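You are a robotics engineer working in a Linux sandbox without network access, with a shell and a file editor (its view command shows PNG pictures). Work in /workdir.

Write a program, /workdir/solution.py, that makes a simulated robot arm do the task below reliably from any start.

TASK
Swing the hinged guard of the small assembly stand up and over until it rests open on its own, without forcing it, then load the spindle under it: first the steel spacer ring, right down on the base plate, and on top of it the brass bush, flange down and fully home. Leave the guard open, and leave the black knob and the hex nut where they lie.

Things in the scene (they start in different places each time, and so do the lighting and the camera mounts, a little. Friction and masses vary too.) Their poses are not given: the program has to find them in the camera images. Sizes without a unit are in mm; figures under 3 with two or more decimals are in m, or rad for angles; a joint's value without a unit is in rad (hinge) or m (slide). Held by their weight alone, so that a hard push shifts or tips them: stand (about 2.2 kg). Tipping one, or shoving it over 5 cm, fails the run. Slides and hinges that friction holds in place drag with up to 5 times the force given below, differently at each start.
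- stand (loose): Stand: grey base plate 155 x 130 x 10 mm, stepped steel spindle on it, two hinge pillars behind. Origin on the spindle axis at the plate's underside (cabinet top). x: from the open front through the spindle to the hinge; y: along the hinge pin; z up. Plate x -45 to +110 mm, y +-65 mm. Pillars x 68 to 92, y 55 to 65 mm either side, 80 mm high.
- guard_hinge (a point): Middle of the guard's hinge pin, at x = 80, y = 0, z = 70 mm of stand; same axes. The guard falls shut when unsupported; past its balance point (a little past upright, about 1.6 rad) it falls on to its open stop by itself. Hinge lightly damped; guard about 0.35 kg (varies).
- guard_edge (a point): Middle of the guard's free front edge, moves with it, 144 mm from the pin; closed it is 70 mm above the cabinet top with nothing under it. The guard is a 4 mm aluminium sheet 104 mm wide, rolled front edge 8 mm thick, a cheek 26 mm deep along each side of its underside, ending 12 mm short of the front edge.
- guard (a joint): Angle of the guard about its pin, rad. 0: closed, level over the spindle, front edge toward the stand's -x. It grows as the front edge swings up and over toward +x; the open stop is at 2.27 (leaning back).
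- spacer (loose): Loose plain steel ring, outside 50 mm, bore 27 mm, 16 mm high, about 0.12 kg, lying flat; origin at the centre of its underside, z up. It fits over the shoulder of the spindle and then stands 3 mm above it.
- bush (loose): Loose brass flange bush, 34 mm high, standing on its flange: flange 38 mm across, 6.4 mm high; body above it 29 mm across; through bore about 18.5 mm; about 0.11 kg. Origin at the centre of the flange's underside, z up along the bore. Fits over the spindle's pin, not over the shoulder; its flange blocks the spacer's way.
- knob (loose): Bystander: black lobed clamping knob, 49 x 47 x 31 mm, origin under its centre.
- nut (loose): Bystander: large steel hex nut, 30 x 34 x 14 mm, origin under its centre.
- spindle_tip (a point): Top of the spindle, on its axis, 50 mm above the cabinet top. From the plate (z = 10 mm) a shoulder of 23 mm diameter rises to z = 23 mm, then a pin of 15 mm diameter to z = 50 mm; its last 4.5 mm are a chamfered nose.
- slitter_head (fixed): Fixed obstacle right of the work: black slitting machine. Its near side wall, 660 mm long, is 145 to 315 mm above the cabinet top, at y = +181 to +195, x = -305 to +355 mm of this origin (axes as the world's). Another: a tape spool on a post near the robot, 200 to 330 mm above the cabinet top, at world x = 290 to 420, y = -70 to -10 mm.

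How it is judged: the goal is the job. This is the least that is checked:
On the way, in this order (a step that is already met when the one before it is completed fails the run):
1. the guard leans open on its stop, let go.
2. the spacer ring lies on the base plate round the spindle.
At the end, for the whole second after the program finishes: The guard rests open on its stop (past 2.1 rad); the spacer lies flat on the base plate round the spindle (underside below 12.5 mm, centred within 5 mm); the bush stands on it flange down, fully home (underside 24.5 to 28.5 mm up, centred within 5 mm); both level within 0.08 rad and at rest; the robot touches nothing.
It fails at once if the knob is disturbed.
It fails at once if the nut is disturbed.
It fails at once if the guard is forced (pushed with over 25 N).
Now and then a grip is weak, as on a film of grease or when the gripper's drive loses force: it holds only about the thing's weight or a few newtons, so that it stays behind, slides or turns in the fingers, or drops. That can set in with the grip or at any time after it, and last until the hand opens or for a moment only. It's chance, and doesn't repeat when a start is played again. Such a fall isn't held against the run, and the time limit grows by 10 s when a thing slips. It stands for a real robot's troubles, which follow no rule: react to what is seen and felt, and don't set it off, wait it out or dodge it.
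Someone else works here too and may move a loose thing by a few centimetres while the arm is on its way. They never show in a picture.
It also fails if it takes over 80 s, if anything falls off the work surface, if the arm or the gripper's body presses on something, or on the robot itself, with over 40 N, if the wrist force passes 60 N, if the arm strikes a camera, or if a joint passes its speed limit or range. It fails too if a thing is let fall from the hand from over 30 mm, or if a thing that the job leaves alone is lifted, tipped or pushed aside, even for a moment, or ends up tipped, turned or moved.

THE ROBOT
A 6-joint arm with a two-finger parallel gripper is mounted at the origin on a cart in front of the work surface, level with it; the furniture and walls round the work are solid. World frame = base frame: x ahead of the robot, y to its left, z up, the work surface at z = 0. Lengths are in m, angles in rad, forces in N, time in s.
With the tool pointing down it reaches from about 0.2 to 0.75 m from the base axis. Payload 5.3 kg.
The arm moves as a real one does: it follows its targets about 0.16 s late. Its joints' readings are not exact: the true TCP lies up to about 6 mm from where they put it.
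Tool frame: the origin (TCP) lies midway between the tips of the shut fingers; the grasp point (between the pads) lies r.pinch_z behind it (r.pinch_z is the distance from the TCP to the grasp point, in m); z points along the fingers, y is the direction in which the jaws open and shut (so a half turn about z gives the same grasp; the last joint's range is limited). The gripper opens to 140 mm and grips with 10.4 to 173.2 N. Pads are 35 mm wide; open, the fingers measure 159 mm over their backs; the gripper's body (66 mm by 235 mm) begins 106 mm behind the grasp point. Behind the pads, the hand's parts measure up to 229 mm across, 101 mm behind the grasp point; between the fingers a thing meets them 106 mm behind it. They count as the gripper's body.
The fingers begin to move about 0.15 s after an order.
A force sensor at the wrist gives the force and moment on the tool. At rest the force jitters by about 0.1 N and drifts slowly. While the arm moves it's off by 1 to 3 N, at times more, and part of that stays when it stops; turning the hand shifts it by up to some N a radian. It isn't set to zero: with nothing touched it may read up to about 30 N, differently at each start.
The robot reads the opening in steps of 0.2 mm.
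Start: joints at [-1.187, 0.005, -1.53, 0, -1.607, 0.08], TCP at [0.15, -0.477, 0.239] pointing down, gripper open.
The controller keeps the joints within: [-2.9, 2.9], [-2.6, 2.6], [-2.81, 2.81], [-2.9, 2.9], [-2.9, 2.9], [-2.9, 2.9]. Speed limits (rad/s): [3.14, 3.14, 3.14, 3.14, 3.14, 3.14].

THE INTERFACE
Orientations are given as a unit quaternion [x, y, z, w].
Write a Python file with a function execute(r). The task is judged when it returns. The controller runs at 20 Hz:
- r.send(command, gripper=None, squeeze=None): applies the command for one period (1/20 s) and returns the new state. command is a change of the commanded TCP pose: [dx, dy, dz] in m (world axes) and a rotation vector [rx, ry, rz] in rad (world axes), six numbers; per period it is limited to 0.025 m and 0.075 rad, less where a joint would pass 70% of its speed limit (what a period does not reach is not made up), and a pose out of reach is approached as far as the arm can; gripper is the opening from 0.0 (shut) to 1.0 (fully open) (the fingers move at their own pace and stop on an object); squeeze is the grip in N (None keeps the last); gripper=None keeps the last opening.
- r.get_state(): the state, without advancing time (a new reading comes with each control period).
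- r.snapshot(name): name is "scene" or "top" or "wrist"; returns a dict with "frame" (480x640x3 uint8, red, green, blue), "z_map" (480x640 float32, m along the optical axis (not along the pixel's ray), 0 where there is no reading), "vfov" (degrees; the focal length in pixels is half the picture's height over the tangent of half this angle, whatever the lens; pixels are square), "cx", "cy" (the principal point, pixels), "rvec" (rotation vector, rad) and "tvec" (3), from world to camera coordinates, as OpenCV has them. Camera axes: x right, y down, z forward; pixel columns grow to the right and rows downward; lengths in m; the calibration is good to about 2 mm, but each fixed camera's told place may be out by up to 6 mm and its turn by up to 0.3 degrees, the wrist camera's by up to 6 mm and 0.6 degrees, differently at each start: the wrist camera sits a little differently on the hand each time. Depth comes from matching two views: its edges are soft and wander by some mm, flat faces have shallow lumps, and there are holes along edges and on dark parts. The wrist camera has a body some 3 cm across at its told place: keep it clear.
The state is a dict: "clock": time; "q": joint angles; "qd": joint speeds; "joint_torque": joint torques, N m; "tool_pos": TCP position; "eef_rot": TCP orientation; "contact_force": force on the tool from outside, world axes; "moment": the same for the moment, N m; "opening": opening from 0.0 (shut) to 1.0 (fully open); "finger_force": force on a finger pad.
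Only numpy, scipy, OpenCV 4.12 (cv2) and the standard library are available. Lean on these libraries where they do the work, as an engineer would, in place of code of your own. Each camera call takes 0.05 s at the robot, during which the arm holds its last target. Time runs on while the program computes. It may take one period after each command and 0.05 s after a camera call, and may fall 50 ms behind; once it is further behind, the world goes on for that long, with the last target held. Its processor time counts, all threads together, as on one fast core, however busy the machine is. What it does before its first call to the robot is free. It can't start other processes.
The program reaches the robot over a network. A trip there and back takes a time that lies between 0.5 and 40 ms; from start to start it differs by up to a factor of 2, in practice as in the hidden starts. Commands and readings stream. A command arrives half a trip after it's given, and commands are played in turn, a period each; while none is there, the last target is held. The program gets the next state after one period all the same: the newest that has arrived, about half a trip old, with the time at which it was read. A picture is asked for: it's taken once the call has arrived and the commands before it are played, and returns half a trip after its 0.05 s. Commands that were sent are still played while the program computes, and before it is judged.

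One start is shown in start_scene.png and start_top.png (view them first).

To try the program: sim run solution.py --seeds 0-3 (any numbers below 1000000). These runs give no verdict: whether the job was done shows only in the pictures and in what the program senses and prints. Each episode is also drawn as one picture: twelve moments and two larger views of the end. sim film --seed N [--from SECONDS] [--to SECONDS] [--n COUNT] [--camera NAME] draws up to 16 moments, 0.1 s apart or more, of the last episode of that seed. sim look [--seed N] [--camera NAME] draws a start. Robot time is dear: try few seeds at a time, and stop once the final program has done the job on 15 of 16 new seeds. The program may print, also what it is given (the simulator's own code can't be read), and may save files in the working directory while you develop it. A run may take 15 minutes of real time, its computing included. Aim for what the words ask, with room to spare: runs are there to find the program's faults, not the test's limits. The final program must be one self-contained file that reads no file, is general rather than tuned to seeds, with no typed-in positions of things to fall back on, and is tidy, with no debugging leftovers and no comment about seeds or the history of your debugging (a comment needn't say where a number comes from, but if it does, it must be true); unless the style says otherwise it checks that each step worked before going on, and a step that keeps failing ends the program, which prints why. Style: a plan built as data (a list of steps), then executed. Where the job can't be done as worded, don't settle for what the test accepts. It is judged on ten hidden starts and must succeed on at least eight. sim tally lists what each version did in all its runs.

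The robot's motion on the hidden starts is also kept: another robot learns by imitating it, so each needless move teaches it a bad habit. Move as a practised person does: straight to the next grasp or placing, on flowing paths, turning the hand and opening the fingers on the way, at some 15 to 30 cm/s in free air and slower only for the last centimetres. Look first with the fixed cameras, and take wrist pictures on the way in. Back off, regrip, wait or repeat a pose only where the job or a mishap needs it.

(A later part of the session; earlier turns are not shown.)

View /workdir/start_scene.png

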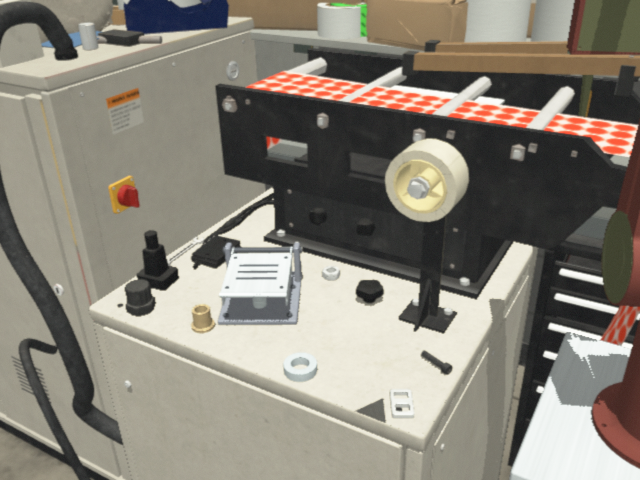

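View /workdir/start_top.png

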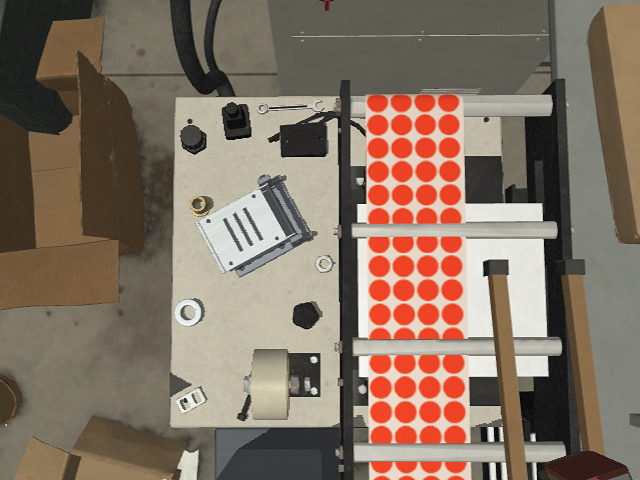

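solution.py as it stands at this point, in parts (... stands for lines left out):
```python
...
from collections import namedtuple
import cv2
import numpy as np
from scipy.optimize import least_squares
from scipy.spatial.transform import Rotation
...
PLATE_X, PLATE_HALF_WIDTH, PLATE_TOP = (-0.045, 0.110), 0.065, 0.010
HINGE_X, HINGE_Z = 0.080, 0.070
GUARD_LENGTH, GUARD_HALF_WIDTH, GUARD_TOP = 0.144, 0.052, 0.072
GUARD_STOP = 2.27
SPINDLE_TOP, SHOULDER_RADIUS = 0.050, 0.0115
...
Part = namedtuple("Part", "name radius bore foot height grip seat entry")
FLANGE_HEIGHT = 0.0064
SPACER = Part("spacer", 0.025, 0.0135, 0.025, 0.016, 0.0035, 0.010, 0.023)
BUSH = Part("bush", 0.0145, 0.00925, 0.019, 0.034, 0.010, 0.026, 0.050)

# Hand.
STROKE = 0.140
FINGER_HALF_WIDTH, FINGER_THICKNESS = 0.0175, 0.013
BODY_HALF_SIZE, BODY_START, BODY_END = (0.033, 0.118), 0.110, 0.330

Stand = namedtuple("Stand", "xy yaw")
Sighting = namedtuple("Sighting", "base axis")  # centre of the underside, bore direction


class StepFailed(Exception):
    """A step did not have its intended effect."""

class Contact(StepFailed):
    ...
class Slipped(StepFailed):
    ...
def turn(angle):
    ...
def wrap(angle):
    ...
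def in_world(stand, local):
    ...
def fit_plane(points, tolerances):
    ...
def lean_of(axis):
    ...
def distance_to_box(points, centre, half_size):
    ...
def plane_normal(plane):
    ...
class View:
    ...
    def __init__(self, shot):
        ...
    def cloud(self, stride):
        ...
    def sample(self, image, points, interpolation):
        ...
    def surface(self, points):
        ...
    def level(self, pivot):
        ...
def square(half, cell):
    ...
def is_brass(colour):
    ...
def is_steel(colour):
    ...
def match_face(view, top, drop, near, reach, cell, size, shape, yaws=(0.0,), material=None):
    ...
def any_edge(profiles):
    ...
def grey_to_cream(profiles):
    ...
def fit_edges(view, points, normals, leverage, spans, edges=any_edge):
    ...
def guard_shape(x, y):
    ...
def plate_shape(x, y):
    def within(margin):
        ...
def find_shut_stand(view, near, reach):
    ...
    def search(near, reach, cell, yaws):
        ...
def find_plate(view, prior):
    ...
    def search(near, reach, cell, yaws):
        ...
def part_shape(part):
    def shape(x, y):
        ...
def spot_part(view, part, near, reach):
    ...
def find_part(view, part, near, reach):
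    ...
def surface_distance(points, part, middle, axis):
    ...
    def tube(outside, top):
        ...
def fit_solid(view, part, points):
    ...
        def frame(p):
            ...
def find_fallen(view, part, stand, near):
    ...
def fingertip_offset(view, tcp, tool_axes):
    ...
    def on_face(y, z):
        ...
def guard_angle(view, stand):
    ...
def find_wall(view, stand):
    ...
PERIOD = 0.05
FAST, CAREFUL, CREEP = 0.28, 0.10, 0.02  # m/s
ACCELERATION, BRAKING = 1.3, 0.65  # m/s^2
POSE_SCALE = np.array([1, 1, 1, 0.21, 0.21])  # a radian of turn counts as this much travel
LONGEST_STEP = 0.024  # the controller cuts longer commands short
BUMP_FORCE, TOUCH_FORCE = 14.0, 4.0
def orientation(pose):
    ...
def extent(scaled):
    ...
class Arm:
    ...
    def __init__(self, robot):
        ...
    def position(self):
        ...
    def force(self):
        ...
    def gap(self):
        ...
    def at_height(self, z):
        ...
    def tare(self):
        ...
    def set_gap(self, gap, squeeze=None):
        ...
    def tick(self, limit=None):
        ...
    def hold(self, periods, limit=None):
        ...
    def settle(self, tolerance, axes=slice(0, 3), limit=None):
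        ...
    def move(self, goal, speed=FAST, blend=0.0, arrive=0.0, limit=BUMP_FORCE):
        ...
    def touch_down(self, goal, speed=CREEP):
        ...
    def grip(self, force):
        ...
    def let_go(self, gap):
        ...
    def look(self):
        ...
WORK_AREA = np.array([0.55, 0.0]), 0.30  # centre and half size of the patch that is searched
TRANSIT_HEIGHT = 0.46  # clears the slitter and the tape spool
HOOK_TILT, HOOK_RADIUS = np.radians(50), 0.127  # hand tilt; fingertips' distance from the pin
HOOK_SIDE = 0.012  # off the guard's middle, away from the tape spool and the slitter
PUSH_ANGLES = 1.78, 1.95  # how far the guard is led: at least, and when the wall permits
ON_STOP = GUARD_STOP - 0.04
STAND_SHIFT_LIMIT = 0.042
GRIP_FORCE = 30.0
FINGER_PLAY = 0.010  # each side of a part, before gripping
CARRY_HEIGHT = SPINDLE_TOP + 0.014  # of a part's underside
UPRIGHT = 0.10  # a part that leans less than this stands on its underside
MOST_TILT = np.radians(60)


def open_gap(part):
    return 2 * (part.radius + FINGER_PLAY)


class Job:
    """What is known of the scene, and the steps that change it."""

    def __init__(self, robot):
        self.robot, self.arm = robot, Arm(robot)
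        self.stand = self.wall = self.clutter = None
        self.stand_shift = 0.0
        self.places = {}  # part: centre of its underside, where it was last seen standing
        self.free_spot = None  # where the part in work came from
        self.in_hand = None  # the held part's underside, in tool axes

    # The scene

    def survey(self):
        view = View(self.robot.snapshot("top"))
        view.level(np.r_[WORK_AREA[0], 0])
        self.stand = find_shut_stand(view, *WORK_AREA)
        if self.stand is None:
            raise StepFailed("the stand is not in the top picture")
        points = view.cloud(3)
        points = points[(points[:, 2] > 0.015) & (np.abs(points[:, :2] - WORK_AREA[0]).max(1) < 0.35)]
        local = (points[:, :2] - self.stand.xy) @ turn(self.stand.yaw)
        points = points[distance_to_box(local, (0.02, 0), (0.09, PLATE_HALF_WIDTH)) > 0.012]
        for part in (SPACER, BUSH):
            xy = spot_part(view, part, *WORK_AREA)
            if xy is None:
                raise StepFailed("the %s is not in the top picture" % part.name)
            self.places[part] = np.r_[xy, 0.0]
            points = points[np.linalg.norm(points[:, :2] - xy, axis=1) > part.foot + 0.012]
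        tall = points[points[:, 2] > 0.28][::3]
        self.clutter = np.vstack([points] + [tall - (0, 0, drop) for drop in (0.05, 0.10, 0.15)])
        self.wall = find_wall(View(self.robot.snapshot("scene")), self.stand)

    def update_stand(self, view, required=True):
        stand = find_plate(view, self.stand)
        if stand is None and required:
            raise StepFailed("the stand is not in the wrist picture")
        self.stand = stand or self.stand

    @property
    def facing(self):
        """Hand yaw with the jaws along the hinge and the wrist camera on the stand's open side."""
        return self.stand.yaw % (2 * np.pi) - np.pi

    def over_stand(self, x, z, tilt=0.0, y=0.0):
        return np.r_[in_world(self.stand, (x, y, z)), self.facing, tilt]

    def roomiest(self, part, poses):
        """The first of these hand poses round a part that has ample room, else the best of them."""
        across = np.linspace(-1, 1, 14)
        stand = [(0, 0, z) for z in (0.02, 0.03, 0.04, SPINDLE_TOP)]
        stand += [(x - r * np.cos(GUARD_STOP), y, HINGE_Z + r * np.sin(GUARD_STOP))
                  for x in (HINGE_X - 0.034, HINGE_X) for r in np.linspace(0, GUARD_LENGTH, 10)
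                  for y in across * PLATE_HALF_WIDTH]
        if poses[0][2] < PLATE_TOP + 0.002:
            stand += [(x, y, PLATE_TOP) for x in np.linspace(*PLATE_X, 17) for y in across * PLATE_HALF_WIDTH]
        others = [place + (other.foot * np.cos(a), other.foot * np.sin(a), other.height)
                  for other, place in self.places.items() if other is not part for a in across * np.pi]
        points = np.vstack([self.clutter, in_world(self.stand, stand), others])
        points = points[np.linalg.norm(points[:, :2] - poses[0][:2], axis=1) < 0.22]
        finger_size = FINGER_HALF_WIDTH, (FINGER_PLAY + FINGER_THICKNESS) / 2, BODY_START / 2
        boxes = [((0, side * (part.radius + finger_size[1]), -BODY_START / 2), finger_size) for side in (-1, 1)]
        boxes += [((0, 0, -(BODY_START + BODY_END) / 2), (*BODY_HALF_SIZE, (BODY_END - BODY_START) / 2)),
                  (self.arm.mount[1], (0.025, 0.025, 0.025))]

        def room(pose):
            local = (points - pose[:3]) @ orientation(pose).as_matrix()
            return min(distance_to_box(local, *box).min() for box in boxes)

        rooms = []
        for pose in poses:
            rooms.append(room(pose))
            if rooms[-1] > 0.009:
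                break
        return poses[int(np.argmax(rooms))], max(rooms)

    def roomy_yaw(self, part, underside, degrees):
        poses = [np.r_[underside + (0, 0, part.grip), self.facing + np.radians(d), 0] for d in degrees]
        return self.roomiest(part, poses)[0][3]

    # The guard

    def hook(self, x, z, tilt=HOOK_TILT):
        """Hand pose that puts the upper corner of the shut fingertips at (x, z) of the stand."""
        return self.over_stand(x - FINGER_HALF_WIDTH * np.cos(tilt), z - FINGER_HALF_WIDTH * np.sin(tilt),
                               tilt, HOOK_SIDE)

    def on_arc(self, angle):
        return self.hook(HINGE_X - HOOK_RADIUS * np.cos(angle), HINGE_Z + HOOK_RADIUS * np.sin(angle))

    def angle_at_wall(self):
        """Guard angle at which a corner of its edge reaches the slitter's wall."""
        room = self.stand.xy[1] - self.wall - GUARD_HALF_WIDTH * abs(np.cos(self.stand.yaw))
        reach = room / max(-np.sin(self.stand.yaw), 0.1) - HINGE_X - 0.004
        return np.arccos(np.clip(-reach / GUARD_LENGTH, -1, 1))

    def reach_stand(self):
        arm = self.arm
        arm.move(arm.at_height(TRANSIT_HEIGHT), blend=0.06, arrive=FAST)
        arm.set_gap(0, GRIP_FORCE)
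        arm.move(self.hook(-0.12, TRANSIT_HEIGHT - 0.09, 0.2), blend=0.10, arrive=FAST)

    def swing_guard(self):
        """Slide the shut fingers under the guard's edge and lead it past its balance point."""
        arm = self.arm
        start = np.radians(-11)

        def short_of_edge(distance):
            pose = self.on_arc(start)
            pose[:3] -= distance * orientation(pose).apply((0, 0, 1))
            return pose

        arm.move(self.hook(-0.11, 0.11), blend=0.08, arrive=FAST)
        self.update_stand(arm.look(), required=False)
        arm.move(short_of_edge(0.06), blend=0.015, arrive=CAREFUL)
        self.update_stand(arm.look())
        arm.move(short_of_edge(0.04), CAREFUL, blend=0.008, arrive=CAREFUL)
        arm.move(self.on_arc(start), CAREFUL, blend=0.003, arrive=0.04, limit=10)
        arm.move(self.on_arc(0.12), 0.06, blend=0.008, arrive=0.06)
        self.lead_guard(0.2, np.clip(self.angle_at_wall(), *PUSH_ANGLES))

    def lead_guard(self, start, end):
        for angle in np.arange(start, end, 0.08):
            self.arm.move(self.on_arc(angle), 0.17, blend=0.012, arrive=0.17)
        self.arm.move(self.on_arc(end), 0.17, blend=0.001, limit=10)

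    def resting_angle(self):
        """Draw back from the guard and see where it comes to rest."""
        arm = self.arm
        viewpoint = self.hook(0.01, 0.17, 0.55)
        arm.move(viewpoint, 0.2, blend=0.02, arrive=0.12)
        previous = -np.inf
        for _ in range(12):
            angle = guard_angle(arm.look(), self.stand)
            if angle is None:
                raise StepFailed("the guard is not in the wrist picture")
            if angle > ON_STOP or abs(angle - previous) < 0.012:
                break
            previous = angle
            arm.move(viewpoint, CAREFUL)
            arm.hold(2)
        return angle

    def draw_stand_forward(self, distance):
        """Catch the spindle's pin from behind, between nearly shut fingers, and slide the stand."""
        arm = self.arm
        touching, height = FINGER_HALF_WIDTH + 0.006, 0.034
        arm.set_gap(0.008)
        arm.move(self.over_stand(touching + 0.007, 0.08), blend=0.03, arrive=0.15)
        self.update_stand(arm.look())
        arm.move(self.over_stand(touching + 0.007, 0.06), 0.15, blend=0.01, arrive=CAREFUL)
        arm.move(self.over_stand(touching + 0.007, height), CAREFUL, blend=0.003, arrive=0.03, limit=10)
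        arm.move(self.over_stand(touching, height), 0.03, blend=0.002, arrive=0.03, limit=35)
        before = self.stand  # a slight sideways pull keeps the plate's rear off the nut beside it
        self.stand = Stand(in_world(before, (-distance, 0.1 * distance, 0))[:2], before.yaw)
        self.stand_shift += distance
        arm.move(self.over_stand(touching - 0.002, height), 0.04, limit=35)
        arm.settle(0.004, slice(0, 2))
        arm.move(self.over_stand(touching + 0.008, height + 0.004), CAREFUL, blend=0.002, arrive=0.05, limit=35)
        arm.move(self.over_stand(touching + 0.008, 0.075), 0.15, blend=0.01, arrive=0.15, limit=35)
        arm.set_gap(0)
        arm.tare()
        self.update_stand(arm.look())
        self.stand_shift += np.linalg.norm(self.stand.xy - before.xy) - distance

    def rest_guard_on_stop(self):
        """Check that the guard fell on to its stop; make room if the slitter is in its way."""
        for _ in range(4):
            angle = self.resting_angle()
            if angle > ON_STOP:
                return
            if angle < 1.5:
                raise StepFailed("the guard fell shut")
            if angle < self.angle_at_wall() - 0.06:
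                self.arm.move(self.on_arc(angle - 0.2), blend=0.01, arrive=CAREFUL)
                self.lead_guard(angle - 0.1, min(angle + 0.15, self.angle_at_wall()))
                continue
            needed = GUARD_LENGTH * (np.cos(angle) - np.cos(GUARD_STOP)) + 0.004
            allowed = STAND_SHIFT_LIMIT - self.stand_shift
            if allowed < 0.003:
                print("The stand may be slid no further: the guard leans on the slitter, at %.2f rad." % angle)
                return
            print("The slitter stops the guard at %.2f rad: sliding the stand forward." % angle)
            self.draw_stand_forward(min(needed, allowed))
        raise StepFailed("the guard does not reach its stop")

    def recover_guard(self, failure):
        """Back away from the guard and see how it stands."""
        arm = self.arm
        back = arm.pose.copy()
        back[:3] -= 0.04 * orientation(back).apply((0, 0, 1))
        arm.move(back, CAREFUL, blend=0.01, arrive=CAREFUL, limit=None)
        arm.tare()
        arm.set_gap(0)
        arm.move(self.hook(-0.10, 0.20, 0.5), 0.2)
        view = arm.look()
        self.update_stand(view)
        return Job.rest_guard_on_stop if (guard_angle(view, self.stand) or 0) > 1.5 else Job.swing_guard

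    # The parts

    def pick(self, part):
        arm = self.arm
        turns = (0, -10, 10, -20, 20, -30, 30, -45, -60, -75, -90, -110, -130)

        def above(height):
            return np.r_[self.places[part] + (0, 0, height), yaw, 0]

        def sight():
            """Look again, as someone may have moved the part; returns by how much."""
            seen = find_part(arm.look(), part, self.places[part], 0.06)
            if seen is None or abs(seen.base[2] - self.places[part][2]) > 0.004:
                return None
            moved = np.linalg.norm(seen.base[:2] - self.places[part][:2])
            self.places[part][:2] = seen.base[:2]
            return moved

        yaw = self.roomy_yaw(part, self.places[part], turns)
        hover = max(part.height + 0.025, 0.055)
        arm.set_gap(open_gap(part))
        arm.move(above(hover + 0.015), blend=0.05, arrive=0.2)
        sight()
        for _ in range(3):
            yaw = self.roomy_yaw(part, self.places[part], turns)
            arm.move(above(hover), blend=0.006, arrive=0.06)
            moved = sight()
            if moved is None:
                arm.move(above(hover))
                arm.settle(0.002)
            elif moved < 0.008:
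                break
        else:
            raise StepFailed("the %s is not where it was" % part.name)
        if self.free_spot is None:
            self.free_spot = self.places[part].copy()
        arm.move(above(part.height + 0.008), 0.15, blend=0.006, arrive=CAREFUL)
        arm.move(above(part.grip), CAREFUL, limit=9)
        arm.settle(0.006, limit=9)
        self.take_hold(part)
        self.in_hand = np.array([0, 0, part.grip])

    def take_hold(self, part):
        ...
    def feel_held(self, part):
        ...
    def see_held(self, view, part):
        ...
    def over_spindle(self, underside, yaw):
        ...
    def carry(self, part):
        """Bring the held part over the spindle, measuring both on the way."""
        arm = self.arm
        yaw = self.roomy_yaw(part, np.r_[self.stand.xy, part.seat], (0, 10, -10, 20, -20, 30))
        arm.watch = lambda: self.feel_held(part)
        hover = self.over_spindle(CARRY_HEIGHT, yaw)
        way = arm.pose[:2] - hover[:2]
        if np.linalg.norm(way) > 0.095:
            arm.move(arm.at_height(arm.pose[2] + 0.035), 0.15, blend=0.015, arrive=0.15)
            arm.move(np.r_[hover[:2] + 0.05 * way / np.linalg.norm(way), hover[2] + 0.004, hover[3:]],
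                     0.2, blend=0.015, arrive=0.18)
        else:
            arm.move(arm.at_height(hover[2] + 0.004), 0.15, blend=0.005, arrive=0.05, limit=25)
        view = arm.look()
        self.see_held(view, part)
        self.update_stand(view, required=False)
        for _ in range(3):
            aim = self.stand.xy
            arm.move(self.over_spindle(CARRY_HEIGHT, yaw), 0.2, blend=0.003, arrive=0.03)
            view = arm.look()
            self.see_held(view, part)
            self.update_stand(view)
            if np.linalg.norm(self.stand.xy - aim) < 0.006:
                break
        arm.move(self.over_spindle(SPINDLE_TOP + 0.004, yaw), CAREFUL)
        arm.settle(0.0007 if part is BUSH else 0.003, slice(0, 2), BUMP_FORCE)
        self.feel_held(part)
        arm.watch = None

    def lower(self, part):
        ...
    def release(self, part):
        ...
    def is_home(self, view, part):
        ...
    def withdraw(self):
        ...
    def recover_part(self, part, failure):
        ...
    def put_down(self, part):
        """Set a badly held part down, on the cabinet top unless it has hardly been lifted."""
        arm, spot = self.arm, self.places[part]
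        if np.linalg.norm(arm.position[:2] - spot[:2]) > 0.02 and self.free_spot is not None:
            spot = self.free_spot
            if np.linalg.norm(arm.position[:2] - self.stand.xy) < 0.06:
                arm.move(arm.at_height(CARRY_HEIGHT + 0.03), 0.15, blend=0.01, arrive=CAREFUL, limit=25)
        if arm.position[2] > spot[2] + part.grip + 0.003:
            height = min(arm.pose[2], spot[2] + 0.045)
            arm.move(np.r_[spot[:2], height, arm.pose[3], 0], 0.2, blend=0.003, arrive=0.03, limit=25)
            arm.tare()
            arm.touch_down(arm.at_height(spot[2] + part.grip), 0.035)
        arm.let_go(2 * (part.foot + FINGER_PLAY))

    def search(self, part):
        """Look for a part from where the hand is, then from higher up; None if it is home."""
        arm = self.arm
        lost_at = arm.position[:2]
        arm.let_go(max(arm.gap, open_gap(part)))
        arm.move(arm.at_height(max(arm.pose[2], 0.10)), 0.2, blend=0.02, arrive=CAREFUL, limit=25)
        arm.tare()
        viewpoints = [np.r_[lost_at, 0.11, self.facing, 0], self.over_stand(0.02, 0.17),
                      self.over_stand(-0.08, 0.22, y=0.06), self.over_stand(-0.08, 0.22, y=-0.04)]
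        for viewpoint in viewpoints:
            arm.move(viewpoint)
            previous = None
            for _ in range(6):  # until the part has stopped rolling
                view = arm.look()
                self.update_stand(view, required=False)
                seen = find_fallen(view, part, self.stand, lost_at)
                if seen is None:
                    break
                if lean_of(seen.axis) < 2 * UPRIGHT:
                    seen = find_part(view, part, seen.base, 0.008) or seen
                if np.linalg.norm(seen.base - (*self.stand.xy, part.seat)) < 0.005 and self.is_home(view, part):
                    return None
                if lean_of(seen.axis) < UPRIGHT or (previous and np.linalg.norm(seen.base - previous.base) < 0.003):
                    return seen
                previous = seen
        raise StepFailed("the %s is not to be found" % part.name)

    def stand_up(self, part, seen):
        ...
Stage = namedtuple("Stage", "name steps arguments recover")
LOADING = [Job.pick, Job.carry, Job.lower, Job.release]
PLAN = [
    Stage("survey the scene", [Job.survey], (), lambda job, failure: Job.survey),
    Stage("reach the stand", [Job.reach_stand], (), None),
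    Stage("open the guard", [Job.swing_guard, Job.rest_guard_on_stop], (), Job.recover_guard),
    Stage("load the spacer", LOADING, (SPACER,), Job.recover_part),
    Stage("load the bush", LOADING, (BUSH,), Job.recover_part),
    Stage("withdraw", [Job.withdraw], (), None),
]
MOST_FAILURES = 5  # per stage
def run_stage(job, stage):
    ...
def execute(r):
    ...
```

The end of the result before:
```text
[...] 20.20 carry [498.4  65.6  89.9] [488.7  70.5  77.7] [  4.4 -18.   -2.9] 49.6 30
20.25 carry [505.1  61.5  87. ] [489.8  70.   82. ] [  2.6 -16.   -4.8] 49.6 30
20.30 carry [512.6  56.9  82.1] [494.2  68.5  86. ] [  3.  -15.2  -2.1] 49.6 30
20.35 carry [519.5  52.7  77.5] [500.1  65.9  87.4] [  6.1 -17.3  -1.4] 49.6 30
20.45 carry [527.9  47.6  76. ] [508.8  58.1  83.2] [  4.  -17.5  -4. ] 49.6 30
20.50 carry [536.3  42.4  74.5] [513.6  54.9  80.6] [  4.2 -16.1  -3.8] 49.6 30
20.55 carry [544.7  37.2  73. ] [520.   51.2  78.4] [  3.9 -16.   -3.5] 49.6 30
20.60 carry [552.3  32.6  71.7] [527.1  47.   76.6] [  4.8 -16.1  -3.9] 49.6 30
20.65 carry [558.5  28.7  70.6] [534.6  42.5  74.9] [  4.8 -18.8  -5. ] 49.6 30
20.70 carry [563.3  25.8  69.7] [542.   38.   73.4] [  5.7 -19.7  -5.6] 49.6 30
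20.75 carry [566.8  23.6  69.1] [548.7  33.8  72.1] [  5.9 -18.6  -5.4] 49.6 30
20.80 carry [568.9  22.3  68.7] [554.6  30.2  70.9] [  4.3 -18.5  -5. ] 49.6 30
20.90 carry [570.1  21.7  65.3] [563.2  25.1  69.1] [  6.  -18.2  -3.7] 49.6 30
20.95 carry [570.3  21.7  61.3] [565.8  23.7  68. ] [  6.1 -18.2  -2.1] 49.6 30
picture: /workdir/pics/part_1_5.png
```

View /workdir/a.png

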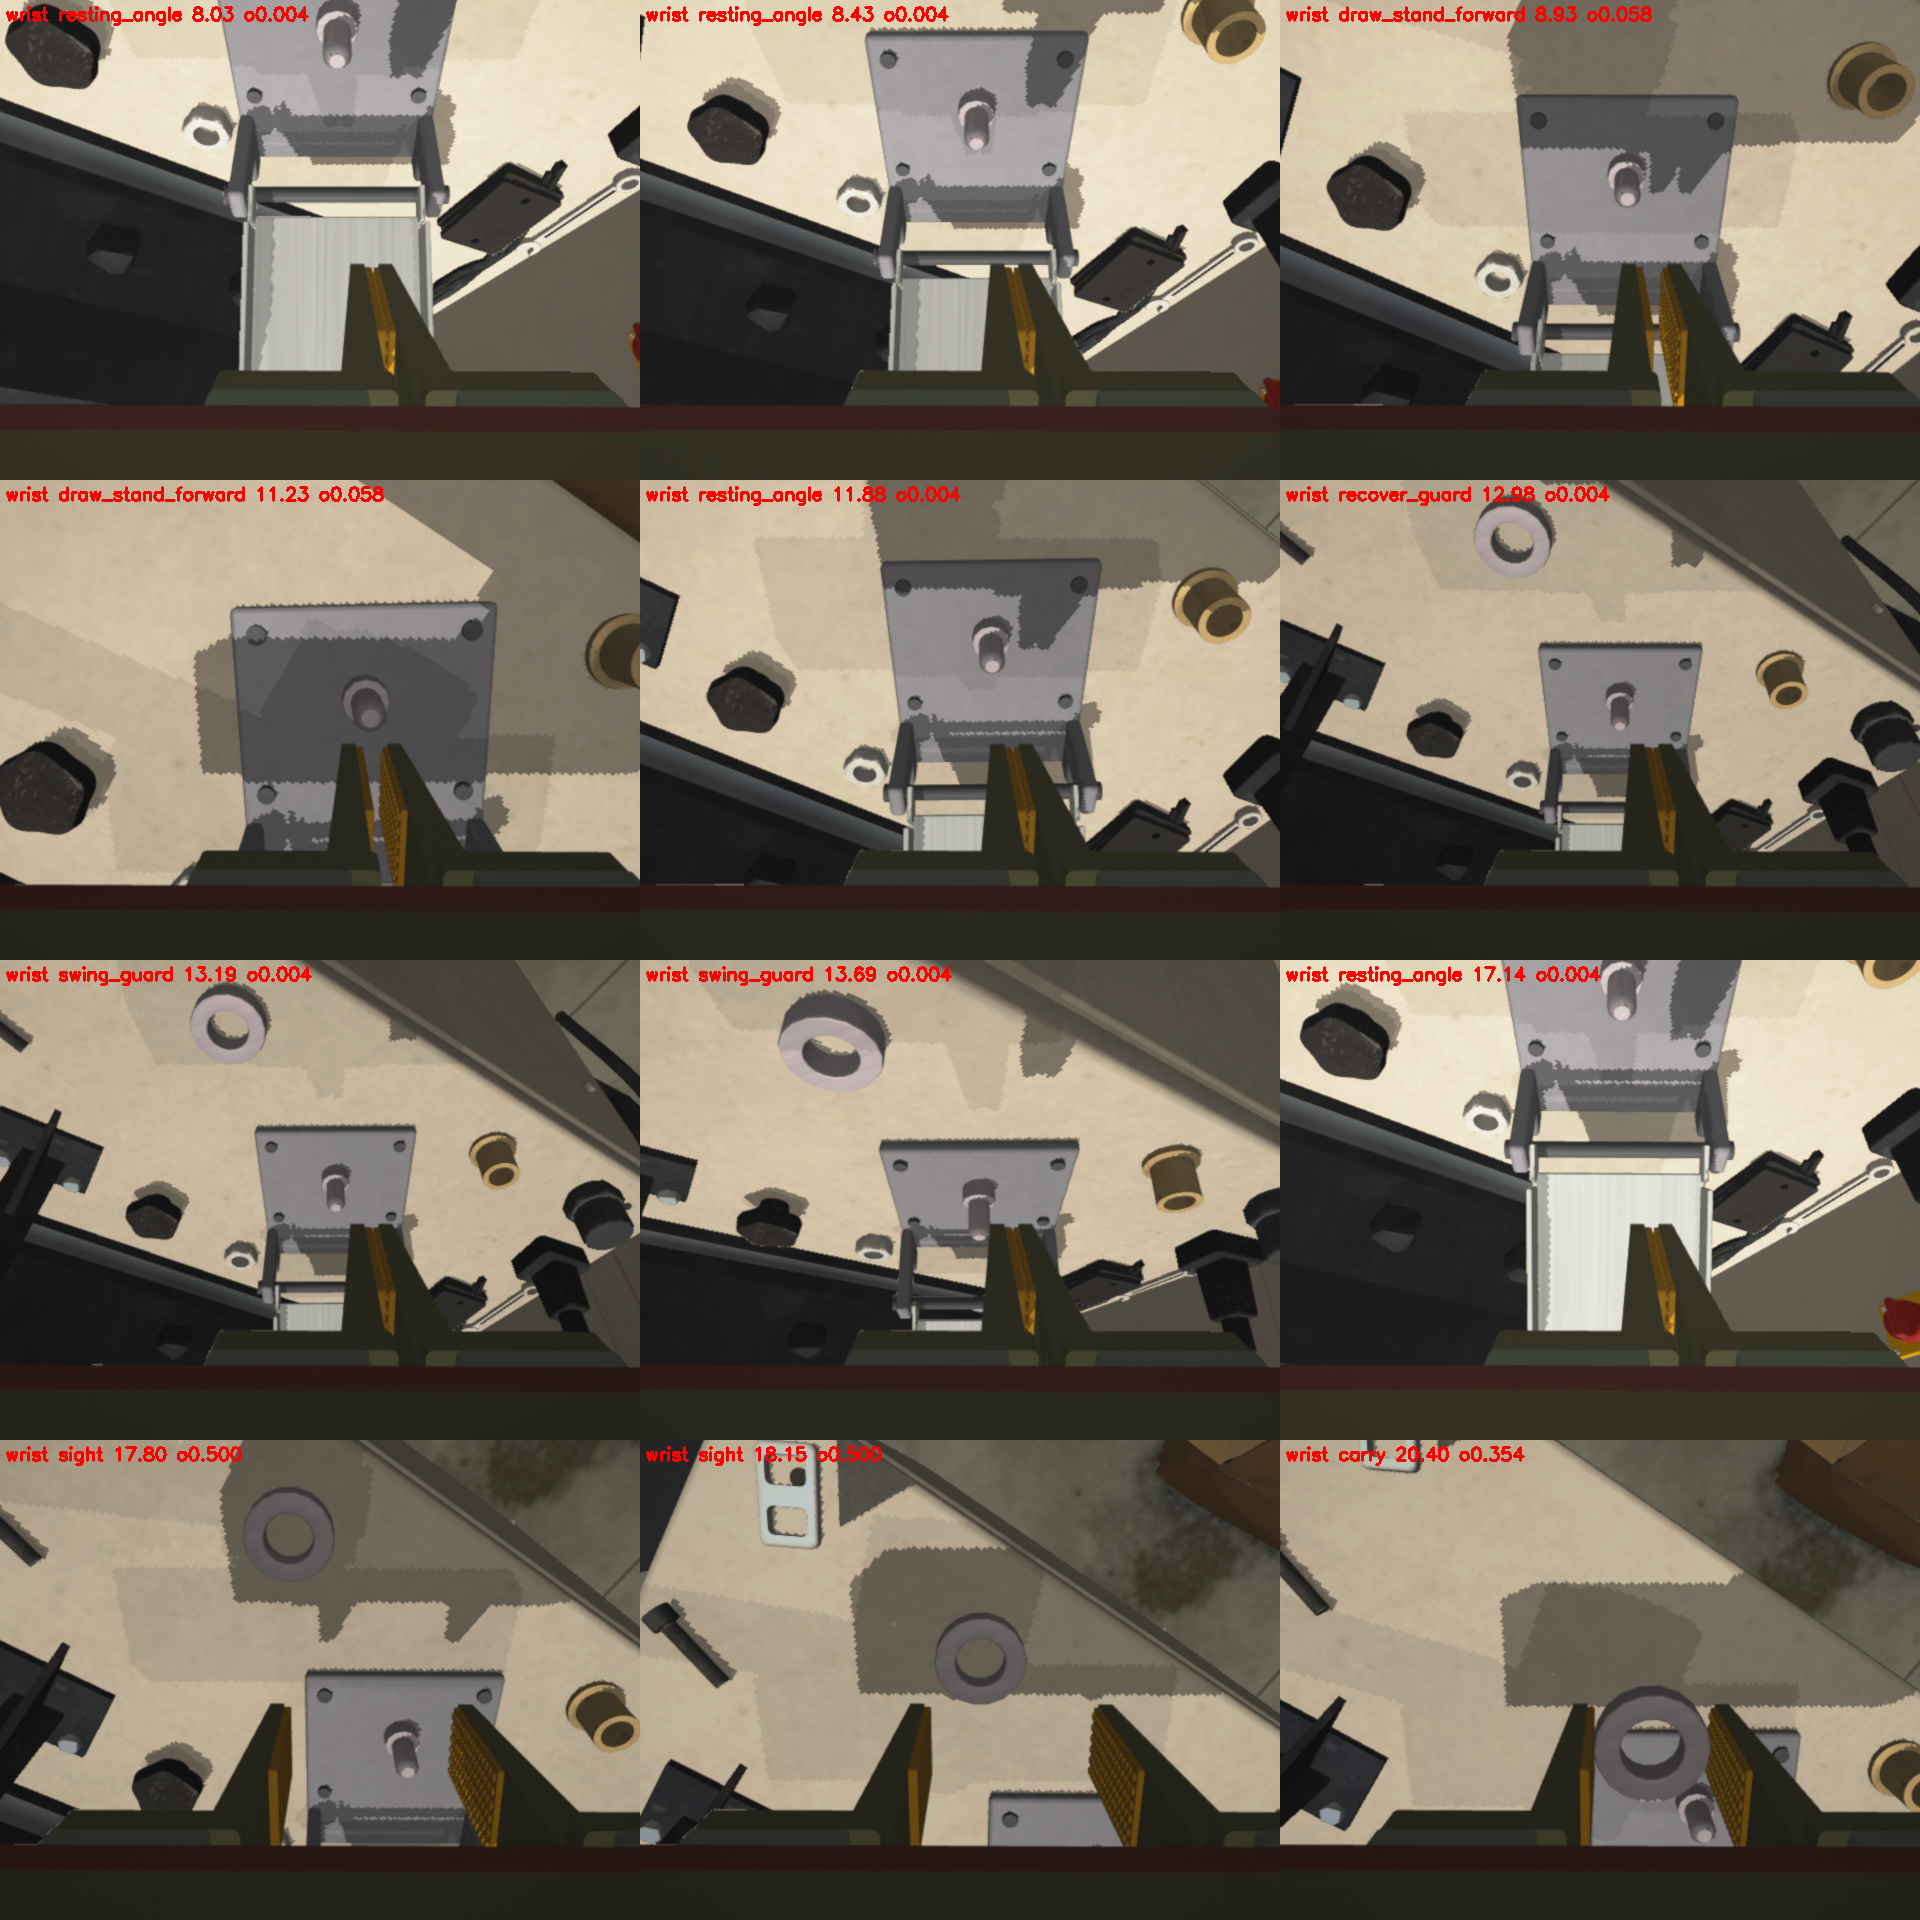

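```bash
cd /workdir; python3 - <<'E'
s=open('solution.py').read()
def rep(a,b,n=1):
    global s
    assert s.count(a)==n,(a,s.count(a)); s=s.replace(a,b)
def between(a,b,new):
    global s
    i=s.index(a);j=s.index(b,i);s=s[:i]+new+s[j:]
between('        tall = points[','    def update_stand','''        scene = View(self.robot.snapshot("scene"))
        self.wall = find_wall(scene, self.stand)
        sides = scene.cloud(3)
        points = np.vstack([points, sides[sides[:, 2] > BODY_START]])
        inside = (np.abs(points[:, :2] - WORK_AREA[0]).max(1) < WORK_AREA[1]) & (points[:, 2] < 0.4)
        points = points[inside & (points[:, 1] > self.wall - 0.02)]
        self.clutter = points[np.unique(np.rint(points / 0.008) @ (1, 1e3, 1e6), return_index=True)[1]]

''')
rep("points = points[(points[:, 2] > 0.015) & (np.abs(points[:, :2] - WORK_AREA[0]).max(1) < 0.35)]","points = points[points[:, 2] > 0.015]")
between('    def roomiest','    # The guard','''    def obstacles(self, part=None):
        """Points on everything but the given part and the base plate, with the guard open."""
        across = np.linspace(-1, 1, 12)
        stand = [(0, 0, z) for z in (0.02, 0.03, 0.04, SPINDLE_TOP)]
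        stand += [(x - r * np.cos(GUARD_STOP), y, HINGE_Z + r * np.sin(GUARD_STOP))
                  for x in (HINGE_X - 0.034, HINGE_X) for r in np.linspace(0, GUARD_LENGTH, 10)
                  for y in across * GUARD_HALF_WIDTH]
        others = [place + (other.foot * np.cos(a), other.foot * np.sin(a), other.height)
                  for other, place in self.places.items() if other is not part for a in across * np.pi]
        return np.vstack([self.clutter, in_world(self.stand, stand), others])

    def body_room(self, points, pose):
        """Clearance of the hand's body and camera, as a share of what is ample."""
        local = (points - pose[:3]) @ orientation(pose).as_matrix()
        body = distance_to_box(local, (0, 0, -(BODY_START + BODY_END) / 2),
                               (*BODY_HALF_SIZE, (BODY_END - BODY_START) / 2))
        camera = distance_to_box(local, self.arm.mount[1], CAMERA_HALF_SIZE)
        return min(body.min(), camera.min()) / BODY_ROOM

    def roomiest(self, part, poses):
        """The first of these hand poses round a part that has ample room, else the best of them."""
        points = self.obstacles(part)
        if poses[0][2] < PLATE_TOP + 0.002:
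            plate = [(x, y * PLATE_HALF_WIDTH, PLATE_TOP)
                     for x in np.linspace(*PLATE_X, 17) for y in np.linspace(-1, 1, 14)]
            points = np.vstack([points, in_world(self.stand, plate)])
        finger = np.array([2 * FINGER_HALF_WIDTH, FINGER_PLAY + FINGER_THICKNESS, BODY_START]) / 2
        rooms = []
        for pose in poses:
            local = (points - pose[:3]) @ orientation(pose).as_matrix()
            local[:, 1] = np.abs(local[:, 1])
            fingers = distance_to_box(local, (0, part.radius + finger[1], -finger[2]), finger)
            rooms.append(min(fingers.min() / FINGER_ROOM, self.body_room(points, pose)))
            if rooms[-1] >= 1:
                break
        return poses[int(np.argmax(rooms))], max(rooms)

    def roomy_yaw(self, part, underside, degrees):
        poses = [np.r_[underside + (0, 0, part.grip), self.facing + np.radians(d), 0] for d in degrees]
        return self.roomiest(part, poses)[0][3]

    def travel(self, goal, speed=FAST, blend=0.0, arrive=0.0, arch=0.0):
        """Like a move, but arching upward as asked, and bowing away from the slitter's side
        as far as the hand's body needs to pass the tape spool."""
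        start = self.arm.pose
        points = self.clutter[self.clutter[:, 2] > BODY_START]
        t = np.linspace(0, 1, 9)[1:-1, None]
        best, curve = -1, None
        for bow in (0, 0.015, 0.03, 0.045, 0.06):
            trial = start + t * (goal - start) + 4 * t * (1 - t) * np.array([0, bow, arch, 0, 0])
            room = min(self.body_room(points, pose) for pose in trial[1:-1])
            if room > best + 0.1:
                best, curve = room, trial
            if room >= 1:
                break
        for pose in curve:
            left = extent((goal - pose) * POSE_SCALE) - blend
            if left < 0:
                break
            self.arm.move(pose, speed, 0.018, min(speed, np.sqrt(arrive ** 2 + 2 * BRAKING * left)))
        self.arm.move(goal, speed, blend, arrive)

''')
rep("BODY_START, BODY_END = (0.033, 0.118), 0.110, 0.330\n","BODY_START, BODY_END = (0.033, 0.118), 0.110, 0.330\nCAMERA_HALF_SIZE = 0.02\n")
rep("FINGER_PLAY = 0.010  # each side of a part, before gripping\n","FINGER_PLAY = 0.010  # each side of a part, before gripping\nFINGER_ROOM, BODY_ROOM = 0.009, 0.032  # clearances that count as ample\n")
rep("        arm.move(above(hover + 0.015), blend=0.05, arrive=0.2)","        self.travel(above(hover + 0.015), blend=0.05, arrive=0.2)")
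between("        way = arm.pose[:2] - hover[:2]","        view = arm.look()\n        self.see_held",'''        if np.linalg.norm(arm.pose[:2] - hover[:2]) > 0.095:
            arm.move(arm.at_height(arm.pose[2] + 0.035), 0.15, blend=0.015, arrive=0.15)
            self.travel(hover, 0.22, blend=0.055, arrive=0.2, arch=0.018)
        else:
            arm.move(arm.at_height(hover[2] + 0.004), 0.15, blend=0.005, arrive=0.05, limit=25)
''')
rep("arm.move(np.r_[spot[:2], height, arm.pose[3], 0], 0.2, blend=0.003, arrive=0.03, limit=25)",
    "yaw = self.roomy_yaw(part, spot, GRIP_TURNS)\n            self.travel(np.r_[spot[:2], height, yaw, 0], 0.2, blend=0.003, arrive=0.03)")
rep("        turns = (0, -10, 10, -20, 20, -30, 30, -45, -60, -75, -90, -110, -130)\n","")
rep("self.places[part], turns)","self.places[part], GRIP_TURNS)",2)
rep("(0, 10, -10, 20, -20, 30))","PLACING_TURNS)")
rep("MOST_TILT = np.radians(60)\n","""MOST_TILT = np.radians(60)
GRIP_TURNS = (0, -10, 10, -20, 20, -30, 30, -45, -60, -75, -90, -110, -130)  # degrees, best first
PLACING_TURNS = (0, -10, 10, -20, 20, 30)
""")
between("        viewpoint = self.hook(0.01","    def draw_stand",'''        viewpoint = self.hook(0.025, 0.175, 0.65)
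        arm.move(viewpoint, 0.2, blend=0.015, arrive=0.12)
        angles = []
        for _ in range(12):
            angle = guard_angle(arm.look(), self.stand)
            if angle is not None:
                if angle > ON_STOP or (angles and abs(angle - angles[-1]) < 0.012):
                    return angle
                angles.append(angle)
            arm.move(viewpoint, CAREFUL)
            arm.hold(2)
        raise StepFailed("the guard is not seen to come to rest")

''')
between("        arm.move(self.hook(-0.10, 0.20, 0.5), 0.2)","    # The parts",'''        arm.move(self.hook(-0.10, 0.20), 0.2)
        arm.settle(0.005)
        view = arm.look()
        self.update_stand(view)
        angle = guard_angle(view, self.stand)
        return Job.swing_guard if angle is not None and angle < 1.5 else Job.rest_guard_on_stop

''')
rep("viewpoints = [np.r_[lost_at, 0.11, self.facing, 0], self.over_stand(0.02, 0.17),\n                      self.over_stand(-0.08, 0.22, y=0.06), self.over_stand(-0.08, 0.22, y=-0.04)]\n        for viewpoint in viewpoints:\n            arm.move(viewpoint)",
"viewpoints = [np.r_[arm.pose[:2], 0.11, arm.pose[3], 0], self.over_stand(0.0, 0.2, y=0.02),\n                      self.over_stand(-0.09, 0.24, y=0.06), self.over_stand(-0.09, 0.24, y=-0.02)]\n        for viewpoint in viewpoints:\n            self.travel(viewpoint)")
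open('solution.py','w').write(s)
E
cat > clr.py <<'E'
def true_clear(pos,quat):
    R=Rotation.from_quat(quat).as_matrix()
    a=np.linspace(0,6.28,40);sp=np.vstack([np.c_[.355+r*np.cos(a),y+0*a,.265+r*np.sin(a)] for r,y in((.065,-.01),(.065,-.04),(.065,-.07),(.04,-.01),(.012,.008))])
    x,z=np.meshgrid(np.arange(.13,.79,.01),np.arange(.145,.32,.01));wl=np.c_[x.ravel(),0*x.ravel()-.146,z.ravel()]
    o=[]
    for P in(sp,wl):
        L=(P-pos)@R;o.append(min(distance_to_box(L,(0,0,-.187),(.033,.1175,.07)).min(),distance_to_box(L,(.0945,-.016,-.209),.015).min()))
    return o
E
cat > mock.py <<'E'
import solution as S,u,numpy as np,time
from solution import *
exec(open('clr.py').read())
rng=np.random.default_rng(0)
class R:
    def __init__(s,d):
        s.d=d;s.c=d['s']['tool_pos'].copy();s.R=Rotation.from_quat(d['s']['eef_rot']);s.p=s.c.copy();s.Ra=s.R;s.log=[];s.g=1;s.tag=''
    def get_state(s):return dict(tool_pos=s.p.copy(),eef_rot=s.Ra.as_quat(),contact_force=np.zeros(3),opening=s.g,finger_force=30)
    def snapshot(s,n):return s.d[n]
    def send(s,c,g,q):
        s.p=s.p+(s.c-s.p)*.35;s.Ra=Rotation.from_rotvec((s.R*s.Ra.inv()).as_rotvec()*.35)*s.Ra
        s.c=s.c+c[:3];s.R=Rotation.from_rotvec(c[3:])*s.R
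        if g is not None:s.g=max(g,s.w/.14) if g==0 else g
        s.log.append((s.tag,s.p,s.Ra.as_quat()));return s.get_state()
class V:pass
for k in range(40):
    r=R(u.load(k%8));r.w=0;j=Job(r);j.survey()
    st=Stand(np.array([rng.uniform(.55,.62),rng.uniform(.005,.035)]),np.radians(rng.uniform(-71,-47)))
    j.stand=st;sl=[np.array([rng.uniform(.42,.49),rng.uniform(.085,.135),0]),np.array([rng.uniform(.66,.70),rng.uniform(.095,.13),0])]
    if k%2:sl=sl[::-1]
    j.places={SPACER:sl[0],BUSH:sl[1]}
    j.arm.look=lambda:None;j.update_stand=lambda *a,**k:None;j.see_held=lambda *a:None;j.is_home=lambda *a:True
    S.guard_angle=lambda *a:2.27;S.find_part=lambda v,p,n,re:Sighting(n.copy(),np.array([0,0,1]))
    out=[];yaws=[]
    for n,f,a in [('reach',j.reach_stand,()),('swing',j.swing_guard,()),('rest',j.rest_guard_on_stop,())]+[(f.__name__+p.name[0],getattr(j,f.__name__),(p,)) for p in(SPACER,BUSH) for f in LOADING]:
        r.tag=n
        if a:r.w=2*a[0].radius
        f(*a)
        if n[:4] in('pick','carr'):yaws.append(round(np.degrees(j.arm.pose[3]-j.facing)))
    C=np.array([true_clear(p,q) for t,p,q in r.log]);T=np.array([t for t,_,_ in r.log])
    g=np.isin(T,('reach','swing','rest'));i=np.where(g,1,C[:,0]).argmin()
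    pin=min((p[2]-.004 for t,p,q in r.log if t=='carrys' and .012<np.linalg.norm(p[:2]-st.xy)<.04),default=0)
    print(st.xy.round(3),round(np.degrees(st.yaw)),sl[k%2][:2].round(3),yaws,'spool guard %.0f parts %.0f %s wall %.0f  pin %.0f t %.1f'%(C[g,0].min()*1e3,C[i,0]*1e3,T[i],C[:,1].min()*1e3,pin*1e3,len(T)/20),len(j.clutter))
E
python3 mock.py
```

```text
[0.595 0.013] -70 [0.421 0.126] [0, 0, 0, 0] spool guard 66 parts 21 carrys wall 84  pin 64 t 17.7 2590
[0.601 0.021] -49 [0.477 0.085] [-90, 0, -45, 0] spool guard 51 parts 16 pickb wall 65  pin 65 t 18.6 2724
[0.601 0.01 ] -50 [0.458 0.1  ] [-30, 0, 0, 0] spool guard 47 parts 19 carrys wall 56  pin 64 t 17.1 2448
[0.559 0.025] -55 [0.463 0.104] [0, 0, -10, 0] spool guard 29 parts 18 pickb wall 77  pin 63 t 17.2 2588
[0.598 0.025] -54 [0.447 0.092] [-30, 0, 0, 0] spool guard 59 parts 21 carrys wall 75  pin 63 t 17.1 2298
[0.572 0.02 ] -50 [0.485 0.103] [0, 0, -20, 0] spool guard 29 parts 15 pickb wall 64  pin 60 t 16.9 2584
[0.592 0.015] -62 [0.482 0.096] [-10, 0, 0, 0] spool guard 57 parts 24 carrys wall 74  pin 62 t 16.9 2422
[0.608 0.029] -65 [0.481 0.088] [-75, 0, -20, 0] spool guard 82 parts 16 carryb wall 92  pin 64 t 18.1 2354
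[0.582 0.029] -65 [0.424 0.105] [-10, 0, -60, 0] spool guard 58 parts 17 carrys wall 93  pin 64 t 17.9 2590
[0.591 0.014] -55 [0.434 0.132] [-60, 0, 0, 0] spool guard 48 parts 20 pickb wall 65  pin 63 t 18.0 2724
[0.594 0.033] -60 [0.487 0.11 ] [0, 0, 0, 0] spool guard 67 parts 24 carrys wall 90  pin 62 t 16.8 2448
[0.62  0.033] -60 [0.473 0.11 ] [-60, 0, 0, 0] spool guard 89 parts 21 pickb wall 90  pin 63 t 17.9 2588
[0.579 0.027] -54 [0.485 0.091] [-30, 0, 0, 0] spool guard 45 parts 25 carrys wall 77  pin 63 t 17.0 2298
[0.618 0.005] -50 [0.489 0.133] [-10, 0, 0, 0] spool guard 56 parts 30 carryb wall 51  pin 61 t 17.2 2584
[0.612 0.03 ] -59 [0.436 0.125] [0, 0, -60, 0] spool guard 80 parts 20 carrys wall 86  pin 64 t 18.1 2422
[0.588 0.018] -49 [0.423 0.122] [0, 0, -10, 0] spool guard 39 parts 22 pickb wall 62  pin 60 t 17.4 2354
[0.6   0.005] -53 [0.456 0.131] [0, 0, 0, 0] spool guard 48 parts 27 carrys wall 54  pin 64 t 17.4 2590
[0.555 0.015] -61 [0.488 0.113] [0, -10, 0, 20] spool guard 24 parts 14 pickb wall 51  pin 61 t 16.9 2724
[0.612 0.012] -68 [0.44  0.114] [0, 0, 0, 0] spool guard 81 parts 26 carrys wall 79  pin 64 t 17.5 2448
[0.589 0.014] -61 [0.477 0.116] [0, 0, 0, 0] spool guard 54 parts 16 pickb wall 72  pin 61 t 17.1 2588
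[0.589 0.023] -51 [0.43  0.105] [-20, 0, 0, 0] spool guard 46 parts 24 carrys wall 69  pin 64 t 17.3 2298
[0.608 0.017] -51 [0.421 0.103] [-45, 0, -30, 0] spool guard 58 parts 17 pickb wall 64  pin 63 t 17.8 2584
[0.569 0.026] -48 [0.429 0.128] [-10, 0, 0, 0] spool guard 30 parts 24 picks wall 69  pin 64 t 17.3 2422
[0.58 0.02] -48 [0.474 0.1  ] [0, 0, -30, 0] spool guard 33 parts 17 pickb wall 62  pin 60 t 17.1 2354
[0.612 0.02 ] -63 [0.49  0.101] [-10, 0, -10, 0] spool guard 79 parts 26 carrys wall 81  pin 62 t 17.0 2590
[0.607 0.025] -48 [0.485 0.122] [-90, 0, 0, 0] spool guard 57 parts 23 pickb wall 68  pin 65 t 18.6 2724
[0.56  0.025] -54 [0.432 0.105] [-20, 0, 0, 0] spool guard 28 parts 14 carrys wall 75  pin 64 t 17.4 2448
[0.59  0.011] -58 [0.457 0.089] [0, 0, -20, 0] spool guard 51 parts 22 pickb wall 66  pin 62 t 17.4 2588
[0.55  0.028] -48 [0.461 0.101] [-30, 10, 0, 10] spool guard 16 parts 12 carrys wall 61  pin 64 t 17.2 2298
[0.564 0.022] -57 [0.487 0.089] [0, 0, -20, 0] spool guard 32 parts 8 pickb wall 75  pin 62 t 16.8 2584
[0.562 0.017] -69 [0.471 0.089] [-20, 0, 0, 0] spool guard 37 parts 17 carrys wall 86  pin 64 t 17.1 2422
[0.583 0.032] -53 [0.484 0.091] [-75, 0, -20, 0] spool guard 50 parts 16 pickb wall 81  pin 65 t 17.9 2354
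[0.611 0.024] -59 [0.431 0.119] [-10, 0, -45, 0] spool guard 76 parts 29 carrys wall 80  pin 64 t 17.6 2590
[0.582 0.02 ] -52 [0.426 0.114] [0, 0, -20, 0] spool guard 41 parts 23 carryb wall 68  pin 61 t 17.4 2724
[0.584 0.035] -67 [0.487 0.125] [0, 0, 0, 0] spool guard 63 parts 24 carrys wall 100  pin 61 t 16.9 2448
[0.592 0.025] -49 [0.425 0.127] [-60, 0, -10, 0] spool guard 47 parts 20 pickb wall 69  pin 63 t 18.1 2588
[0.62  0.028] -59 [0.45  0.129] [0, 0, -45, 0] spool guard 86 parts 27 carrys wall 85  pin 64 t 17.6 2298
[0.605 0.029] -63 [0.476 0.096] [-60, 0, -20, 0] spool guard 77 parts 25 pickb wall 90  pin 63 t 17.7 2584
[0.588 0.008] -61 [0.42  0.122] [0, 0, 0, 0] spool guard 51 parts 22 carrys wall 67  pin 64 t 17.5 2422
[0.599 0.03 ] -47 [0.479 0.106] [0, 0, -20, 0] spool guard 53 parts 17 pickb wall 72  pin 60 t 17.1 2354
```

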